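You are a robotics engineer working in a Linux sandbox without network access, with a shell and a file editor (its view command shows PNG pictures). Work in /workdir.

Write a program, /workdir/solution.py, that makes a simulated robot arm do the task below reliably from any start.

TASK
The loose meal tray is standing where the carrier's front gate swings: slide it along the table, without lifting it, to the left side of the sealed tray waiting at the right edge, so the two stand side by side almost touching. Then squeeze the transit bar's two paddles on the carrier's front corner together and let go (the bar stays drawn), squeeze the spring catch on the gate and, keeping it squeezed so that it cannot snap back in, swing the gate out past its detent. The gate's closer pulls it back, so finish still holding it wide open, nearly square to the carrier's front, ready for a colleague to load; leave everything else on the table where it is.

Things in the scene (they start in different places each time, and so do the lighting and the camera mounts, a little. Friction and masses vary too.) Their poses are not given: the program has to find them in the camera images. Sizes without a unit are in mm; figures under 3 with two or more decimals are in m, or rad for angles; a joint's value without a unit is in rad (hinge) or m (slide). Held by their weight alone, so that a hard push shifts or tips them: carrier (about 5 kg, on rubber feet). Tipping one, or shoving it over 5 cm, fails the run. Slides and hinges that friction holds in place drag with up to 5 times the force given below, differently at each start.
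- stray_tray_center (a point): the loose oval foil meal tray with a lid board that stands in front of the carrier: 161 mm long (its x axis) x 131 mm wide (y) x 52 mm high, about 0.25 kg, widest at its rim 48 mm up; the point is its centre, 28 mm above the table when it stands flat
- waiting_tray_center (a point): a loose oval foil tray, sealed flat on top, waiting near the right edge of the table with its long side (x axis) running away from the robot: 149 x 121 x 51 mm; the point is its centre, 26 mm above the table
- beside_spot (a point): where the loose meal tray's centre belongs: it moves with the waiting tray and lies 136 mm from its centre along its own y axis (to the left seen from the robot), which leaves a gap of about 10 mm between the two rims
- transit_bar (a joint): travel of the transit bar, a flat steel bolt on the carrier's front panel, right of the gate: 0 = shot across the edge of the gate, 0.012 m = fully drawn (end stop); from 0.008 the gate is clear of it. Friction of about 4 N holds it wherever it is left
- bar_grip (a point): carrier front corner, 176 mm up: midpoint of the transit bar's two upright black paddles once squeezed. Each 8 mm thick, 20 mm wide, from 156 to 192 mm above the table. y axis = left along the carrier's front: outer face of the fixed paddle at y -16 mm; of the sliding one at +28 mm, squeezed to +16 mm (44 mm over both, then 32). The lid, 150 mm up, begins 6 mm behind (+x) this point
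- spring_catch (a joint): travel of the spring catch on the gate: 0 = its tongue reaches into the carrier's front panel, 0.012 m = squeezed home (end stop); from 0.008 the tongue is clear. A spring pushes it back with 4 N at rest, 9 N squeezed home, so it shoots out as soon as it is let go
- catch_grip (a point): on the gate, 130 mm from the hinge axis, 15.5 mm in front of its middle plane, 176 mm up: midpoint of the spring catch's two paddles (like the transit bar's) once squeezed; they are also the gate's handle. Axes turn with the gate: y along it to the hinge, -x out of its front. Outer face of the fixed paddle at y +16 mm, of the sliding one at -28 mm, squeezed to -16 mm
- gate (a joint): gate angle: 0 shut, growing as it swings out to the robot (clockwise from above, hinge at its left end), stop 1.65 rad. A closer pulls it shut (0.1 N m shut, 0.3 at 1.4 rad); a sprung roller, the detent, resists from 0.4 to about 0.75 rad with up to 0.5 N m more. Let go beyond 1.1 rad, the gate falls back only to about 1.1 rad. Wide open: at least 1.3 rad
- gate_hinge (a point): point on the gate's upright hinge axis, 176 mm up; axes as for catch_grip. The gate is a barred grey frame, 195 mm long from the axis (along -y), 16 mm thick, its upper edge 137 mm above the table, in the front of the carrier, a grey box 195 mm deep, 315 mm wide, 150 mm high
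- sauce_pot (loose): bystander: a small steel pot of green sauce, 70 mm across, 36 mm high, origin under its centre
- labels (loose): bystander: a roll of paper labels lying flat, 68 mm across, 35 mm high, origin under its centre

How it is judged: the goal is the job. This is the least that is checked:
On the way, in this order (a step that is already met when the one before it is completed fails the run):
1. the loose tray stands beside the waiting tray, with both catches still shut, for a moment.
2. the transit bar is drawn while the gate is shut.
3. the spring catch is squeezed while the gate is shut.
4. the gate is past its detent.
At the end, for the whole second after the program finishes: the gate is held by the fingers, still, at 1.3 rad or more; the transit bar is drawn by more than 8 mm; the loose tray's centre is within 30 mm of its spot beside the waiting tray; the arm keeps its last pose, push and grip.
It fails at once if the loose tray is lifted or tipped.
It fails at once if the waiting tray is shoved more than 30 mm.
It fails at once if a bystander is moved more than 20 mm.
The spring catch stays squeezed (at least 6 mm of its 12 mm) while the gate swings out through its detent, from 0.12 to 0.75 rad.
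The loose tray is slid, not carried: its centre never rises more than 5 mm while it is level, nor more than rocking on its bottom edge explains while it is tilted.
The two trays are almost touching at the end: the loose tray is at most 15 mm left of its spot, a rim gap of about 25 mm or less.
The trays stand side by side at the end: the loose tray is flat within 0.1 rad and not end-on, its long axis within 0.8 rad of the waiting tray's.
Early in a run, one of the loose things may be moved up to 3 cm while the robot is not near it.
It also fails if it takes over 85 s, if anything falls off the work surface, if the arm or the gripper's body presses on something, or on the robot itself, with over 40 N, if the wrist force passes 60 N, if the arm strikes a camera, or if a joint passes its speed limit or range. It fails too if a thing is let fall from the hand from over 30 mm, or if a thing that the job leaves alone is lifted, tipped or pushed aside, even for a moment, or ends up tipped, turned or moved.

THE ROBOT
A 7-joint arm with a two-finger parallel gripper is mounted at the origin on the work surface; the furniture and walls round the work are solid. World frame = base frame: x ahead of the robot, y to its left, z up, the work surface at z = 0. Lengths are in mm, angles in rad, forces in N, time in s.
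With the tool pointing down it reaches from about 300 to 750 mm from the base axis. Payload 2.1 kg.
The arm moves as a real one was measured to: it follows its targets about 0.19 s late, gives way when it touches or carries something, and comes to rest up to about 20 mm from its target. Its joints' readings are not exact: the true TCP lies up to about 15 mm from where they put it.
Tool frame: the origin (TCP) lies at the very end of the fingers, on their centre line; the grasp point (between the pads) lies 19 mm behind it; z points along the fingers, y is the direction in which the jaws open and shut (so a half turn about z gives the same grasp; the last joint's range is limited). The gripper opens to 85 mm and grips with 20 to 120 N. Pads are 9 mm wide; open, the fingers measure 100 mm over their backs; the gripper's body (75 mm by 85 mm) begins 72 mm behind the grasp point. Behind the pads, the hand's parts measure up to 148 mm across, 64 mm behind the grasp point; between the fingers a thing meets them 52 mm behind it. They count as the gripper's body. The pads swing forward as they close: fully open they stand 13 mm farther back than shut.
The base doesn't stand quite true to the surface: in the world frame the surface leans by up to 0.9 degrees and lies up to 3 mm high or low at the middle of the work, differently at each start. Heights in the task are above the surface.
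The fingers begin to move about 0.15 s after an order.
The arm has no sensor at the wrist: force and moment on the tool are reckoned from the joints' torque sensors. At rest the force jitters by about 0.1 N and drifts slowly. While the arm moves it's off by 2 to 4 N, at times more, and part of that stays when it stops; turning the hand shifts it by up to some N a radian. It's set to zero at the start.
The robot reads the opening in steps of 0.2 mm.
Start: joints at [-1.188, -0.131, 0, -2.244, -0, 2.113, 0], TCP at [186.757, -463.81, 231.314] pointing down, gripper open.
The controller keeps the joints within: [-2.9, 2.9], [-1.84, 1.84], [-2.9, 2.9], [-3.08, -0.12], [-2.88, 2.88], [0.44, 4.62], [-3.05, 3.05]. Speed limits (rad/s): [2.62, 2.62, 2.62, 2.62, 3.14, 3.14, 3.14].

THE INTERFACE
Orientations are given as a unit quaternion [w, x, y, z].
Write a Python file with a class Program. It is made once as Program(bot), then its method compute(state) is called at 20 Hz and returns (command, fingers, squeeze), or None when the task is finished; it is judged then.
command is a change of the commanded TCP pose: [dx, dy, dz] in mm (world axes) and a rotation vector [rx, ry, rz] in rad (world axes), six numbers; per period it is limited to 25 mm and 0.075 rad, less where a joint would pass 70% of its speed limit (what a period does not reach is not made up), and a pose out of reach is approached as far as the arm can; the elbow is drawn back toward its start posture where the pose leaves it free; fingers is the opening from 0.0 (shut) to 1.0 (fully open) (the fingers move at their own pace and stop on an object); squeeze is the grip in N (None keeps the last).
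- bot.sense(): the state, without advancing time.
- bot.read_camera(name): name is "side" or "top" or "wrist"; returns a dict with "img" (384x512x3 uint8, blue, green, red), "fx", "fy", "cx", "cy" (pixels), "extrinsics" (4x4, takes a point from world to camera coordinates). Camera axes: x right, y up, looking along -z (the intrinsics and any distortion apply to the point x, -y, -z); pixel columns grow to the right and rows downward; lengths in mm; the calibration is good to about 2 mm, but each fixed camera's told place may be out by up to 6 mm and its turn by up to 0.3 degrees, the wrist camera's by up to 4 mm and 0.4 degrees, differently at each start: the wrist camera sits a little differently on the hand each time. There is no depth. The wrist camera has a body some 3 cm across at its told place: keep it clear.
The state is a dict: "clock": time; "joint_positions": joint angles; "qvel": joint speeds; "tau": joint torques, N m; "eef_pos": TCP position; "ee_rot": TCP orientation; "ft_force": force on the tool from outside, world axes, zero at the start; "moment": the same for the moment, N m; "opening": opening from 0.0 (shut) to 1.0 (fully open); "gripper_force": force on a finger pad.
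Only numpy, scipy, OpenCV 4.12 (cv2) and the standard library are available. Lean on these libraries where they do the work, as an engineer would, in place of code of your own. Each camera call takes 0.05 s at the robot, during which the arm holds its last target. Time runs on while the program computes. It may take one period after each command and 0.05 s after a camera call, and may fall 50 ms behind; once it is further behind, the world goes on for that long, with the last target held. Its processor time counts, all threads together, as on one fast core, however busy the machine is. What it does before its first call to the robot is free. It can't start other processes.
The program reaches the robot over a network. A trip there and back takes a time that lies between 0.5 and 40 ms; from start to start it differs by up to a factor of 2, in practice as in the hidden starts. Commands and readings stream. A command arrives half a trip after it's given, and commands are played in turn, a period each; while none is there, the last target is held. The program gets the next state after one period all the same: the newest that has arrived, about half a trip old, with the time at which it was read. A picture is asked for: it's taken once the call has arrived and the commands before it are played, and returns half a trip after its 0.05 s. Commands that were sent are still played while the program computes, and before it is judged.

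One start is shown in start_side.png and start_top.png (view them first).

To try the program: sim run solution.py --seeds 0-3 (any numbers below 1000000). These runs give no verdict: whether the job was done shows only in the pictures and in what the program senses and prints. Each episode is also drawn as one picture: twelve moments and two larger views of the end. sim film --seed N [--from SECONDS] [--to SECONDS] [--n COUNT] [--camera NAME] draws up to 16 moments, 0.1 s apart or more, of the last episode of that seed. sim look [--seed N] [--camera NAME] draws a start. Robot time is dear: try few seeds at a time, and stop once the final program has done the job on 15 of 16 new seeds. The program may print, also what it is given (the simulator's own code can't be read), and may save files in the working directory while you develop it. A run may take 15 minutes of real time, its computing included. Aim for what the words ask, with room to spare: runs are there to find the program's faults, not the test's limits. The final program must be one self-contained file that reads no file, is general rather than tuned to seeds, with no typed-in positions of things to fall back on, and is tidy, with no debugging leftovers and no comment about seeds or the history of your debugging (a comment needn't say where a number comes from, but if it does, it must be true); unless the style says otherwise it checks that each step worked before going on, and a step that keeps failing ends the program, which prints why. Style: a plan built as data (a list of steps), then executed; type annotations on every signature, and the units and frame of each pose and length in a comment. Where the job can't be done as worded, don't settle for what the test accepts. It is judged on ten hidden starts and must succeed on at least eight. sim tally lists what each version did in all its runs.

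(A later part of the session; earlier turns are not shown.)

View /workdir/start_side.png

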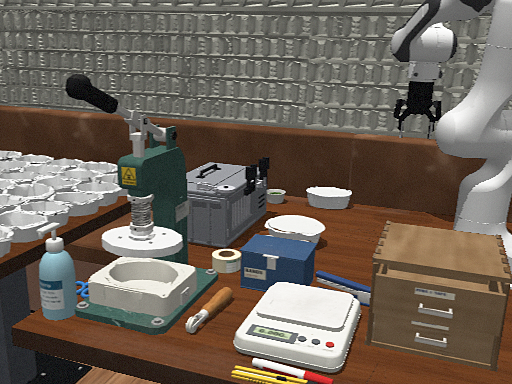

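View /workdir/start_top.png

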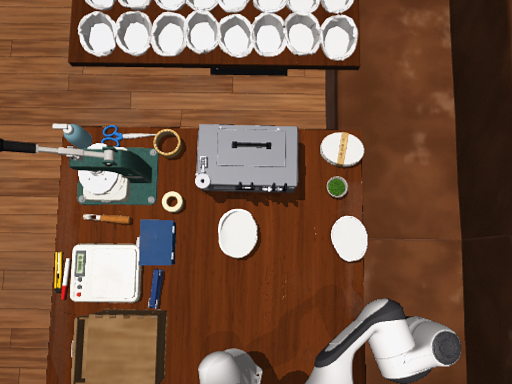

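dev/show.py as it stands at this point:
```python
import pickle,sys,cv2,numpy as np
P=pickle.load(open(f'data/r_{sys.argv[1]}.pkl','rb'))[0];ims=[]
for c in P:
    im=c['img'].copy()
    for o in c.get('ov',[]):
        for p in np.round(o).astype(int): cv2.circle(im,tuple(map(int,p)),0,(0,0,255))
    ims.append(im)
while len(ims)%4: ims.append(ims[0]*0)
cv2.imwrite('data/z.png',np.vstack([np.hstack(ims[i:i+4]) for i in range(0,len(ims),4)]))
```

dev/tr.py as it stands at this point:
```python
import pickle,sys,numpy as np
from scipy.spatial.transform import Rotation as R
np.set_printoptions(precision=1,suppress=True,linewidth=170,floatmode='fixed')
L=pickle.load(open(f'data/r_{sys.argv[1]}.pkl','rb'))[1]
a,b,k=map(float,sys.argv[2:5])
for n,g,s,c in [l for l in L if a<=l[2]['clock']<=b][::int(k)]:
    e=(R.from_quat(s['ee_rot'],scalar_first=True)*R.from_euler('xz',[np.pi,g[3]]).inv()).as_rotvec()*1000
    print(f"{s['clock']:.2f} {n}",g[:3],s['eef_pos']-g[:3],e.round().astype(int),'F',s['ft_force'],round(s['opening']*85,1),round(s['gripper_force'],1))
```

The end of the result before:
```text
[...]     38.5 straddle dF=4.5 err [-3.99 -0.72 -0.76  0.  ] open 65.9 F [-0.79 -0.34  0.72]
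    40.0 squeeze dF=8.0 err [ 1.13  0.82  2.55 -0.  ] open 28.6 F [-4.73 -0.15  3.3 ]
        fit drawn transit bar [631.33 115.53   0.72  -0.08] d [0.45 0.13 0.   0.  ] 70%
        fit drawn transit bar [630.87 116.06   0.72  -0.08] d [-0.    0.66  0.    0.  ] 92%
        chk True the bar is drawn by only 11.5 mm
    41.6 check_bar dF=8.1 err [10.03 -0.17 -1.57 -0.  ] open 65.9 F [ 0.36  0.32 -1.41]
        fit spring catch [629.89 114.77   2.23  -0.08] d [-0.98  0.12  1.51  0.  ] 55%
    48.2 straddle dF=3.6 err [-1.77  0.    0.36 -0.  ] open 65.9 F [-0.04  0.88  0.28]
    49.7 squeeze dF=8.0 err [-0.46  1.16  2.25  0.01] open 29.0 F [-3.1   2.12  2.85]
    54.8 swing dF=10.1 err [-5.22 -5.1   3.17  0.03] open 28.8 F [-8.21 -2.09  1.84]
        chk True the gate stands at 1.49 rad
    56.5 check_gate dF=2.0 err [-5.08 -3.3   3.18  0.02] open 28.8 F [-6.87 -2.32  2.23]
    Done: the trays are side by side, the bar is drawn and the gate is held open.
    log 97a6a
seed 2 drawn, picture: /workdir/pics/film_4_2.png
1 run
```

```bash
cd /workdir; python3 dev/show.py 97a6a; python3 dev/tr.py 97a6a 9.5 14.5 4;python3 dev/tr.py 97a6a 21 26 4;python3 dev/tr.py 97a6a 36 57 4
```

View /workdir/data/z.png

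View /workdir/pics/film_4_2.png

```text
9.53 slide [491.7  82.7  16.3] [-1.9 -1.4  2.0] [ 0  4 -1] F [-1.0 -2.4  0.7] 85.0 0.0
9.72 slide [491.7  82.7  16.3] [-1.6 -1.4  1.9] [-2  3  0] F [-0.6 -1.2  1.8] 85.0 0.0
9.93 slide [491.6  82.6  16.3] [-1.2 -1.3  1.9] [-3  1  1] F [-1.3 -1.5  0.1] 85.0 0.0
10.12 slide [491.1  79.4  16.2] [-0.3  2.1  2.1] [-5 -1 -2] F [-0.5 -1.5 -0.1] 85.0 0.0
10.32 slide [489.9  72.2  15.9] [1.2 7.9 2.3] [ -6  -1 -13] F [-0.1 -0.9 -0.2] 85.0 0.0
10.53 slide [488.1  61.2  15.5] [ 3.8 14.1  2.6] [ -8  -1 -33] F [-1.2 -0.2  0.3] 85.0 0.0
10.72 slide [485.8  46.7  15.0] [ 6.4 20.1  2.3] [-12  -2 -42] F [-0.6  0.2 -0.5] 85.0 0.0
10.93 slide [483.0  29.4  14.4] [ 8.5 27.0  1.1] [-14  -2 -45] F [-0.5  0.5  0.2] 85.0 0.6
11.12 slide [479.8   9.9  13.7] [10.0 30.0 -0.7] [-16  -1 -48] F [-0.9  1.9  1.9] 85.0 0.6
11.32 slide [476.4 -11.1  13.0] [11.0 31.2 -2.4] [-15   1 -52] F [-0.2  0.2  0.9] 85.0 0.6
11.53 slide [472.8 -32.8  12.2] [11.7 32.1 -2.6] [-13   1 -53] F [-0.3  1.1 -0.1] 85.0 0.6
11.72 slide [469.3 -54.4  11.4] [12.1 32.2 -2.1] [-12   0 -53] F [0.3 1.8 1.6] 85.0 0.6
11.93 slide [465.9 -75.1  10.7] [11.9 31.3 -1.6] [-10   0 -51] F [-1.1  1.6  1.8] 85.0 0.6
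12.12 slide [462.8 -94.2  10.0] [11.4 29.3 -1.4] [ -8   0 -49] F [0.0 2.4 0.3] 85.0 0.7
12.32 slide [ 460.1 -110.8    9.4] [10.7 26.5 -1.1] [ -7   0 -44] F [0.0 0.3 1.3] 85.0 0.7
12.53 slide [ 457.9 -124.5    8.9] [ 9.4 22.8 -0.7] [ -5   1 -39] F [-0.5  0.7  0.6] 85.0 0.6
12.72 slide [ 456.3 -134.6    8.6] [ 7.6 18.3 -0.3] [ -4   0 -33] F [ 1.3  0.3 -0.3] 85.0 0.5
12.93 slide [ 455.3 -140.8    8.3] [ 5.7 13.5 -0.1] [ -4   0 -26] F [ 0.2 -0.4  0.1] 85.0 0.4
13.12 slide [ 454.9 -142.9    8.3] [ 4.1  8.6 -0.0] [ -3   0 -18] F [-0.7 -0.1 -0.4] 85.0 0.4
13.32 slide [ 454.9 -142.9    8.3] [ 3.1  5.4 -0.0] [ -3   0 -12] F [ 0.3  0.7 -0.2] 85.0 0.4
13.53 slide [ 454.9 -142.9    8.3] [ 3.0  5.1 -0.0] [ -3   0 -11] F [-0.3  0.3 -0.2] 85.0 0.4
13.72 slide [ 454.9 -142.9    8.3] [ 3.0  4.9 -0.0] [ -3   0 -10] F [-0.4  0.7 -1.1] 85.0 0.4
13.93 slide [ 455.0 -140.5    8.3] [ 2.2  0.2 -0.0] [-2  0 -7] F [ 1.0  0.6 -1.3] 85.0 0.4
14.12 slide [ 455.4 -126.6    8.3] [  1.0 -15.8  -0.1] [-2  0 -5] F [ 0.7  1.1 -0.8] 85.0 0.2
14.32 slide [ 455.7 -117.9    8.3] [  0.5 -20.2  -1.1] [0 1 3] F [ 0.4 -1.3  0.1] 85.0 0.0
21.02 slide [ 458.4 -114.5   11.8] [-1.1  1.9 21.1] [10 -7 -1] F [1.0 0.5 0.9] 85.0 0.0
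21.22 slide [ 458.4 -114.5   11.4] [-2.3  2.5  5.6] [13 -5 -2] F [ 0.3 -0.9  0.7] 85.0 0.0
21.42 slide [ 458.4 -114.5   11.4] [-2.7  2.6  1.3] [13 -4 -2] F [ 0.7 -0.7  0.1] 85.0 0.0
21.62 slide [ 458.4 -114.5   11.4] [-2.5  2.6  1.4] [12 -5 -2] F [ 0.3 -1.1  0.9] 85.0 0.0
21.82 slide [ 458.4 -114.5   11.4] [-2.5  2.1  1.4] [10 -5 -2] F [ 0.5 -1.1  0.6] 85.0 0.0
22.02 slide [ 458.4 -114.6   11.4] [-1.8  1.2  1.8] [ 5 -5 -1] F [ 0.5 -2.3  0.1] 85.0 0.0
22.22 slide [ 459.3 -117.5   11.2] [-1.6  3.8  1.8] [ 2 -5  8] F [0.1 0.3 0.6] 85.0 0.0
22.42 slide [ 461.1 -123.7   10.9] [-2.8  8.6  1.6] [ 1 -4 23] F [-1.0 -1.5 -0.2] 85.0 0.0
22.62 slide [ 463.7 -132.5   10.4] [-3.8 12.1  2.0] [-1 -6 36] F [-1.1  0.5 -0.5] 85.0 0.0
22.82 slide [ 466.8 -142.6    9.9] [-4.1 14.4  2.3] [-5 -9 46] F [-0.8  1.1  0.4] 85.0 0.0
23.02 slide [ 469.8 -152.8    9.3] [-3.5 15.1  2.2] [-10 -11  50] F [-0.4  0.0  0.6] 85.0 0.0
23.22 slide [ 472.4 -161.6    8.8] [-2.2 14.3  1.8] [-14 -14  48] F [-1.3  1.5  0.9] 85.0 0.6
23.42 slide [ 474.3 -167.8    8.5] [-0.4 12.4  2.0] [-17 -17  40] F [-1.8  0.5  2.2] 85.0 0.6
23.62 slide [ 475.1 -170.6    8.3] [1.4 7.8 1.8] [-19 -18  28] F [-0.3  1.6  0.7] 85.0 0.6
23.82 slide [ 475.1 -170.8    8.3] [2.9 3.6 1.4] [-20 -18  16] F [-1.3  0.7  2.5] 85.0 0.6
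24.02 slide [ 475.1 -170.8    8.3] [3.3 2.8 1.0] [-20 -17  12] F [-0.5  2.0  2.1] 85.0 0.6
24.22 slide [ 475.1 -170.8    8.3] [3.3 2.7 0.8] [-20 -17  11] F [0.1 1.9 2.7] 85.0 0.6
24.42 slide [ 475.1 -170.8    8.3] [2.7 1.2 0.8] [-19 -13   8] F [-0.6  0.5  1.3] 85.0 0.6
24.62 slide [ 475.1 -170.8    8.3] [ 1.9 -1.3  0.6] [-15  -8  -2] F [0.9 0.2 1.7] 85.0 0.6
24.82 slide [ 475.1 -170.8    8.3] [ 1.6 -1.4  0.6] [-11  -5  -7] F [-0.2 -0.8  1.0] 85.0 0.4
25.02 slide [ 475.1 -170.8    8.3] [ 1.3 -0.9  0.2] [ -8  -2 -11] F [ 1.0 -1.0  0.8] 85.0 0.4
25.22 slide [ 475.1 -170.8    8.3] [ 1.1 -0.6  0.1] [ -5  -1 -13] F [ 1.4 -0.6 -0.2] 85.0 0.4
25.42 slide [ 475.6 -168.4    8.3] [ 0.4 -2.9  0.0] [ -3   0 -10] F [ 0.8 -0.2  0.0] 85.0 0.4
25.62 slide [ 478.7 -154.8    8.3] [ -3.1 -15.8  -0.2] [-1  2 -7] F [-0.5 -1.6  0.3] 85.0 0.0
25.82 slide [ 480.5 -146.3    8.3] [ -4.0 -17.0  -1.4] [4 5 5] F [ 0.4 -2.0 -0.2] 85.0 0.0
36.02 straddle [ 595.5 -124.2  207.1] [-0.4 -2.1 10.4] [ 0 -3  3] F [-0.1  1.5  0.1] 65.9 0.0
36.23 straddle [ 595.5 -124.0  205.0] [-1.9 -1.9  6.5] [ 0 -4  3] F [0.6 0.2 1.0] 65.9 0.0
36.42 straddle [ 595.5 -124.0  199.6] [-3.4 -1.6  7.7] [ 0 -3  3] F [-1.3  0.6  0.8] 65.9 0.0
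36.62 straddle [ 595.5 -124.0  190.2] [-3.7 -1.5 14.6] [ 0 -5  2] F [-0.3 -0.4  0.6] 65.9 0.0
36.83 straddle [ 595.5 -124.0  179.3] [-4.7 -1.2 19.1] [ 0 -6  2] F [-0.0  0.3  0.7] 65.9 0.0
37.02 straddle [ 595.5 -124.0  169.9] [-5.2 -1.1 17.8] [ 0 -6  2] F [-0.3  1.1  1.5] 65.9 0.0
37.23 straddle [ 595.5 -124.0  164.4] [-5.3 -1.0 12.3] [ 0 -5  2] F [0.0 1.4 0.0] 65.9 0.0
37.42 straddle [ 595.5 -124.0  163.7] [-5.3 -1.0  5.7] [ 0 -5  2] F [-0.4  1.9  0.4] 65.9 0.0
37.62 straddle [ 595.5 -124.0  163.7] [-5.2 -1.0  3.6] [ 0 -5  2] F [ 0.2 -0.1  2.3] 65.9 0.0
37.83 straddle [ 595.5 -124.0  163.7] [-5.0 -1.0  3.6] [ 0 -5  2] F [ 0.4 -0.0  2.1] 65.9 0.0
38.02 straddle [ 595.5 -124.0  163.7] [-5.0 -1.0  3.3] [ 0 -5  2] F [0.3 0.1 1.8] 65.9 0.0
38.23 straddle [ 595.5 -124.0  163.7] [-4.9 -1.1  1.2] [ 1 -4  2] F [-0.3  0.5  0.6] 65.9 0.0
38.42 straddle [ 595.5 -124.0  163.7] [-4.6 -0.8 -0.8] [ 1 -2  3] F [-1.0 -0.2  1.5] 65.9 0.0
38.62 squeeze [ 595.5 -124.0  163.7] [-1.4 -0.4  0.3] [ 0 -6  4] F [-0.7  0.9  0.5] 65.9 0.0
38.83 squeeze [ 595.5 -124.0  163.7] [ 0.4 -0.4  0.9] [ 0 -8  5] F [-0.7  1.8  0.2] 47.1 0.0
39.02 squeeze [ 595.3 -126.1  163.7] [0.7 1.6 0.7] [ 0 -8  5] F [-0.6  1.8  0.2] 47.1 0.0
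39.23 squeeze [ 595.0 -129.4  163.7] [1.1 0.2 2.6] [ -1 -10  -2] F [-4.2  1.3  4.4] 28.6 62.4
39.42 squeeze [ 595.0 -130.0  163.7] [1.1 0.8 2.6] [ -1 -10  -1] F [-4.6 -0.1  3.5] 28.6 62.6
39.62 squeeze [ 595.0 -130.0  163.7] [1.1 0.8 2.6] [ -1 -10  -1] F [-4.7 -0.2  3.3] 28.6 62.6
39.83 squeeze [ 595.0 -130.0  163.7] [1.1 0.8 2.6] [ -1 -10  -1] F [-4.7 -0.1  3.3] 28.6 62.6
40.02 check_bar [ 595.0 -130.0  163.7] [1.1 0.8 2.6] [ -1 -10  -1] F [-4.8 -0.2  3.3] 28.6 62.6
40.23 check_bar [ 595.0 -130.0  163.7] [1.2 1.7 1.8] [  0 -10  -1] F [-0.2  0.2  0.3] 36.9 0.0
40.42 check_bar [ 595.0 -130.0  163.7] [0.9 1.8 0.3] [ 1 -7 -1] F [ 0.7  0.9 -0.3] 65.5 0.0
40.62 check_bar [ 595.0 -130.0  163.7] [1.1 1.8 0.4] [ 1 -7 -1] F [-0.8  1.3 -0.3] 65.9 0.0
40.83 check_bar [ 595.0 -130.0  180.4] [  1.2   1.8 -16.1] [ 1 -8 -1] F [-0.8  1.3 -0.7] 65.9 0.0
41.02 check_bar [ 595.0 -130.0  210.9] [  5.1   0.9 -41.7] [ -1 -15  -1] F [ 0.2  0.3 -1.6] 65.9 0.0
41.23 check_bar [ 595.0 -130.0  220.7] [  9.7  -0.1 -29.3] [ -1 -17  -1] F [ 0.1  2.8 -0.5] 65.9 0.0
41.42 check_bar [ 595.0 -130.0  220.7] [11.0 -0.4 -5.0] [ -3 -24  -1] F [ 0.7 -0.3 -0.7] 65.9 0.0
41.62 straddle [ 595.2 -127.3  220.7] [ 9.8 -2.9 -1.6] [ -3 -23  -1] F [ 0.4  0.3 -1.4] 65.9 0.0
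41.91 straddle [599.6 -74.4 220.7] [  5.2 -55.3  -1.7] [ -3 -22   0] F [-0.9  0.3 -1.0] 65.9 0.0
42.11 straddle [604.0 -21.6 220.7] [  6.0 -80.9  -1.6] [  2 -23  13] F [-0.6 -2.3 -0.1] 65.9 0.0
42.31 straddle [604.2 -18.9 220.7] [ 13.4 -14.5  -1.4] [ 13 -23  24] F [0.1 1.3 0.0] 65.9 0.0
42.51 straddle [604.2 -18.9 220.7] [14.2 12.0 -1.5] [ 16 -23  27] F [0.0 0.8 0.4] 65.9 0.0
42.71 straddle [604.2 -18.9 220.7] [14.1  5.3 -1.6] [ 14 -23  17] F [-1.0  1.2 -0.3] 65.9 0.0
42.91 straddle [604.2 -18.9 220.7] [12.3  3.4 -2.1] [ 14 -17  13] F [-0.8  1.1  0.7] 65.9 0.0
43.11 straddle [604.2 -18.9 220.7] [ 9.6  3.5 -2.7] [14 -8  7] F [ 0.0  1.3 -0.5] 65.9 0.0
43.31 straddle [604.2 -18.9 220.7] [ 7.2  3.1 -1.3] [13 -2  2] F [ 0.8 -0.3 -1.0] 65.9 0.0
43.51 straddle [604.2 -18.9 220.7] [5.5 0.9 0.8] [ 9  0 -1] F [1.1 0.9 0.5] 65.9 0.0
43.71 straddle [604.2 -18.9 220.7] [2.8 0.6 0.0] [ 5  3 -2] F [0.7 1.1 0.9] 65.9 0.0
43.91 straddle [604.2 -18.9 220.7] [ 0.8  1.7 -1.0] [ 3  6 -1] F [ 1.0  0.6 -0.2] 65.9 0.0
44.11 straddle [604.2 -18.9 220.7] [ 0.5  1.5 -0.9] [ 2  6 -2] F [ 1.3  0.3 -1.0] 65.9 0.0
44.31 straddle [604.2 -18.9 220.7] [ 0.5  1.1 -0.9] [ 2  6 -2] F [ 0.8 -0.1 -0.7] 65.9 0.0
44.51 straddle [604.2 -18.9 220.7] [ 0.5  1.1 -0.9] [ 1  6 -2] F [ 0.7 -0.1 -0.4] 65.9 0.0
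44.80 straddle [603.9 -19.1 216.1] [0.8 1.2 3.7] [ 1  6 -2] F [ 0.7  0.6 -0.2] 65.9 0.0
45.00 straddle [603.3 -19.4 208.5] [-0.1  1.4  9.6] [ 0 10 -3] F [0.4 0.0 1.4] 65.9 0.0
45.20 straddle [603.2 -19.5 206.5] [-4.6  1.1  6.2] [ 0 21 -3] F [1.3 0.1 0.7] 65.9 0.0
45.40 straddle [603.2 -19.5 201.1] [-6.5  0.8  8.1] [ 0 24 -4] F [0.9 1.5 0.1] 65.9 0.0
45.60 straddle [603.2 -19.5 191.7] [-7.0  0.8 14.8] [ 0 22 -4] F [1.4 0.3 1.3] 65.9 0.0
45.80 straddle [603.2 -19.5 180.8] [-8.4  0.8 19.6] [-1 20 -4] F [0.2 1.9 1.2] 65.9 0.0
46.00 straddle [603.2 -19.5 171.4] [-9.4  0.8 19.2] [-1 20 -4] F [ 0.7 -0.6  0.3] 65.9 0.0
46.20 straddle [603.2 -19.5 165.9] [-9.6  0.8 13.7] [-1 21 -4] F [0.9 0.6 0.4] 65.9 0.0
46.40 straddle [603.2 -19.5 165.2] [-9.6  0.8  6.9] [-1 21 -4] F [-0.7  1.7  1.4] 65.9 0.0
46.60 straddle [603.2 -19.5 165.2] [-9.6  0.8  4.8] [-1 21 -4] F [-0.0  0.9 -0.2] 65.9 0.0
46.80 straddle [603.2 -19.5 165.2] [-9.4  0.8  4.8] [-1 21 -4] F [-0.1  1.0 -0.1] 65.9 0.0
47.00 straddle [603.2 -19.5 165.2] [-7.9  0.6  4.7] [-1 16 -4] F [ 0.2 -0.2  0.6] 65.9 0.0
47.20 straddle [603.2 -19.5 165.2] [-5.3  0.2  2.5] [-2  8 -4] F [-1.7  0.9  0.2] 65.9 0.0
47.40 straddle [603.2 -19.5 165.2] [-3.3  0.1  0.2] [-2  4 -5] F [ 0.0 -0.2  1.2] 65.9 0.0
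47.60 straddle [603.2 -19.5 165.2] [-2.5  0.2  0.2] [-2  2 -4] F [-0.8  0.1  0.7] 65.9 0.0
47.80 straddle [603.2 -19.5 165.2] [-2.1  0.1  0.3] [-2  0 -4] F [-0.9  0.7  0.4] 65.9 0.0
48.00 straddle [603.2 -19.5 165.2] [-1.9 -0.1  0.4] [-2 -1 -5] F [0.1 1.2 0.3] 65.9 0.0
48.20 squeeze [603.2 -19.5 165.2] [-1.8  0.0  0.4] [-2 -1 -5] F [-0.0  0.9  0.3] 65.9 0.0
48.40 squeeze [603.2 -19.5 165.2] [-1.7  0.0  0.1] [-2 -1 -4] F [0.5 0.7 0.2] 64.7 0.0
48.60 squeeze [603.2 -19.3 165.2] [-1.7 -0.2 -0.2] [-2 -1 -5] F [0.3 0.0 0.8] 47.1 0.0
48.80 squeeze [603.5 -16.5 165.2] [-1.9 -3.0 -0.2] [-2 -1 -4] F [0.2 2.3 3.7] 45.6 2.3
49.00 squeeze [603.7 -13.6 165.2] [-0.4  1.2  2.3] [-4 -5  6] F [-3.3  3.3  3.5] 29.0 61.0
49.20 squeeze [603.7 -13.5 165.2] [-0.5  1.2  2.3] [-4 -5  6] F [-3.1  2.3  2.9] 29.0 60.9
49.40 squeeze [603.7 -13.5 165.2] [-0.5  1.2  2.3] [-4 -5  6] F [-3.1  2.1  2.9] 29.0 60.9
49.60 squeeze [603.7 -13.5 165.2] [-0.5  1.2  2.3] [-4 -5  6] F [-3.1  2.1  2.9] 29.0 60.9
49.80 swing [603.3 -13.4 165.2] [-0.0  1.1  2.3] [-4 -5  9] F [-3.2  2.1  2.8] 29.0 60.8
50.00 swing [601.4 -13.0 165.2] [1.8 0.7 2.3] [-4 -5 22] F [-3.3  1.5  3.3] 29.0 60.9
50.20 swing [598.1 -12.2 165.2] [ 5.1 -0.1  2.2] [-4 -5 42] F [-4.5  1.6  5.1] 29.0 60.9
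50.40 swing [593.4 -11.0 165.2] [ 9.2 -1.2  2.2] [-5 -4 66] F [-3.8  1.4  5.4] 29.0 60.7
50.60 swing [587.4  -9.1 165.2] [13.3 -2.8  2.2] [-5 -3 91] F [-1.8 -0.3  3.6] 29.0 60.5
50.80 swing [580.4  -6.4 165.2] [15.1 -4.3  2.1] [ -6   1 108] F [-2.6  1.4  4.6] 29.0 59.6
51.00 swing [572.5  -2.9 165.2] [16.0 -6.0  2.1] [ -6   7 120] F [-1.9  0.3  5.2] 29.0 59.2
51.20 swing [563.9   1.7 165.2] [16.8 -8.0  2.1] [ -7  10 131] F [-2.1 -0.9  3.2] 29.0 59.2
51.40 swing [555.0   7.4 165.2] [ 17.2 -10.2   2.1] [ -7  12 140] F [-2.4 -2.9  4.1] 29.0 59.3
51.60 swing [546.0  14.2 165.2] [ 17.0 -12.4   2.1] [ -7  14 147] F [-3.7 -2.3  3.5] 29.0 59.3
51.80 swing [537.3  22.2 165.2] [ 16.2 -14.6   2.1] [ -7  16 153] F [-2.2 -2.6  3.8] 28.8 59.4
52.00 swing [529.1  31.2 165.2] [ 17.5 -18.4   2.2] [ -8  12 163] F [-0.4 -5.1  3.3] 28.8 60.8
52.20 swing [521.7  41.1 165.2] [ 19.9 -23.9   2.3] [-13   9 186] F [-0.1 -7.5  3.3] 28.8 63.5
52.40 swing [515.2  51.6 165.2] [ 14.4 -23.5   2.3] [-14  16 186] F [-6.3 -3.3  3.5] 28.8 60.4
52.60 swing [509.9  62.5 165.2] [ 10.2 -22.6   2.4] [-15  19 167] F [-5.5 -5.0  3.8] 28.8 60.9
52.80 swing [505.7  73.4 165.2] [  7.2 -22.4   2.5] [-15  22 160] F [-7.8 -4.7  3.2] 28.8 61.3
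53.00 swing [502.6  84.1 165.2] [  4.1 -21.0   2.6] [-16  23 149] F [-7.4 -4.2  4.9] 28.8 61.5
53.20 swing [500.6  94.3 165.2] [  1.5 -19.4   2.7] [-17  24 138] F [-9.5 -3.9  3.3] 28.8 61.6
53.40 swing [499.4 103.7 165.2] [ -0.3 -18.4   2.9] [-18  24 129] F [-9.9 -3.7  4.0] 28.8 61.8
53.60 swing [499.0 112.1 165.2] [ -2.0 -16.6   3.0] [-19  23 119] F [-10.8  -2.9   4.7] 28.8 61.6
53.80 swing [499.0 119.3 165.2] [ -3.5 -14.5   3.1] [-19  21 106] F [-6.9 -2.3  1.9] 28.8 60.8
54.00 swing [499.4 125.2 165.2] [ -4.5 -12.7   3.1] [-19  17  92] F [-6.3 -2.6  0.7] 28.8 60.0
54.20 swing [499.8 129.7 165.2] [ -5.1 -10.8   3.1] [-19  13  78] F [-5.7 -2.1  1.2] 28.8 59.7
54.40 swing [500.2 132.7 165.2] [-5.3 -8.9  3.2] [-19  12  63] F [-5.3 -2.6  2.1] 28.8 59.8
54.60 swing [500.4 134.2 165.2] [-5.3 -6.8  3.2] [-18  11  47] F [-6.1 -3.4  1.6] 28.8 60.5
54.80 check_gate [500.5 134.4 165.2] [-5.2 -4.7  3.2] [-18  11  31] F [-7.7 -1.9  2.3] 28.8 60.4
55.00 check_gate [500.5 134.4 165.2] [-5.1 -3.8  3.2] [-18  11  25] F [-7.2 -2.7  2.2] 28.8 60.4
55.20 check_gate [500.5 134.4 165.2] [-5.1 -3.6  3.2] [-18  11  24] F [-6.8 -2.5  2.6] 28.8 60.3
55.40 check_gate [500.5 134.4 165.2] [-5.1 -3.4  3.2] [-18  11  23] F [-7.0 -2.0  2.5] 28.8 60.3
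55.60 check_gate [500.5 134.4 165.2] [-5.1 -3.3  3.2] [-18  11  23] F [-6.9 -2.4  2.2] 28.8 60.3
55.80 check_gate [500.5 134.4 165.2] [-5.1 -3.3  3.2] [-18  11  23] F [-6.9 -2.4  2.2] 28.8 60.3
56.00 check_gate [500.5 134.4 165.2] [-5.1 -3.3  3.2] [-18  11  23] F [-6.9 -2.4  2.3] 28.8 60.3
56.20 check_gate [500.5 134.4 165.2] [-5.1 -3.3  3.2] [-18  11  23] F [-6.9 -2.4  2.4] 28.8 60.3
56.40 check_gate [500.5 134.4 165.2] [-5.1 -3.3  3.2] [-18  11  23] F [-6.9 -2.4  2.3] 28.8 60.3
```

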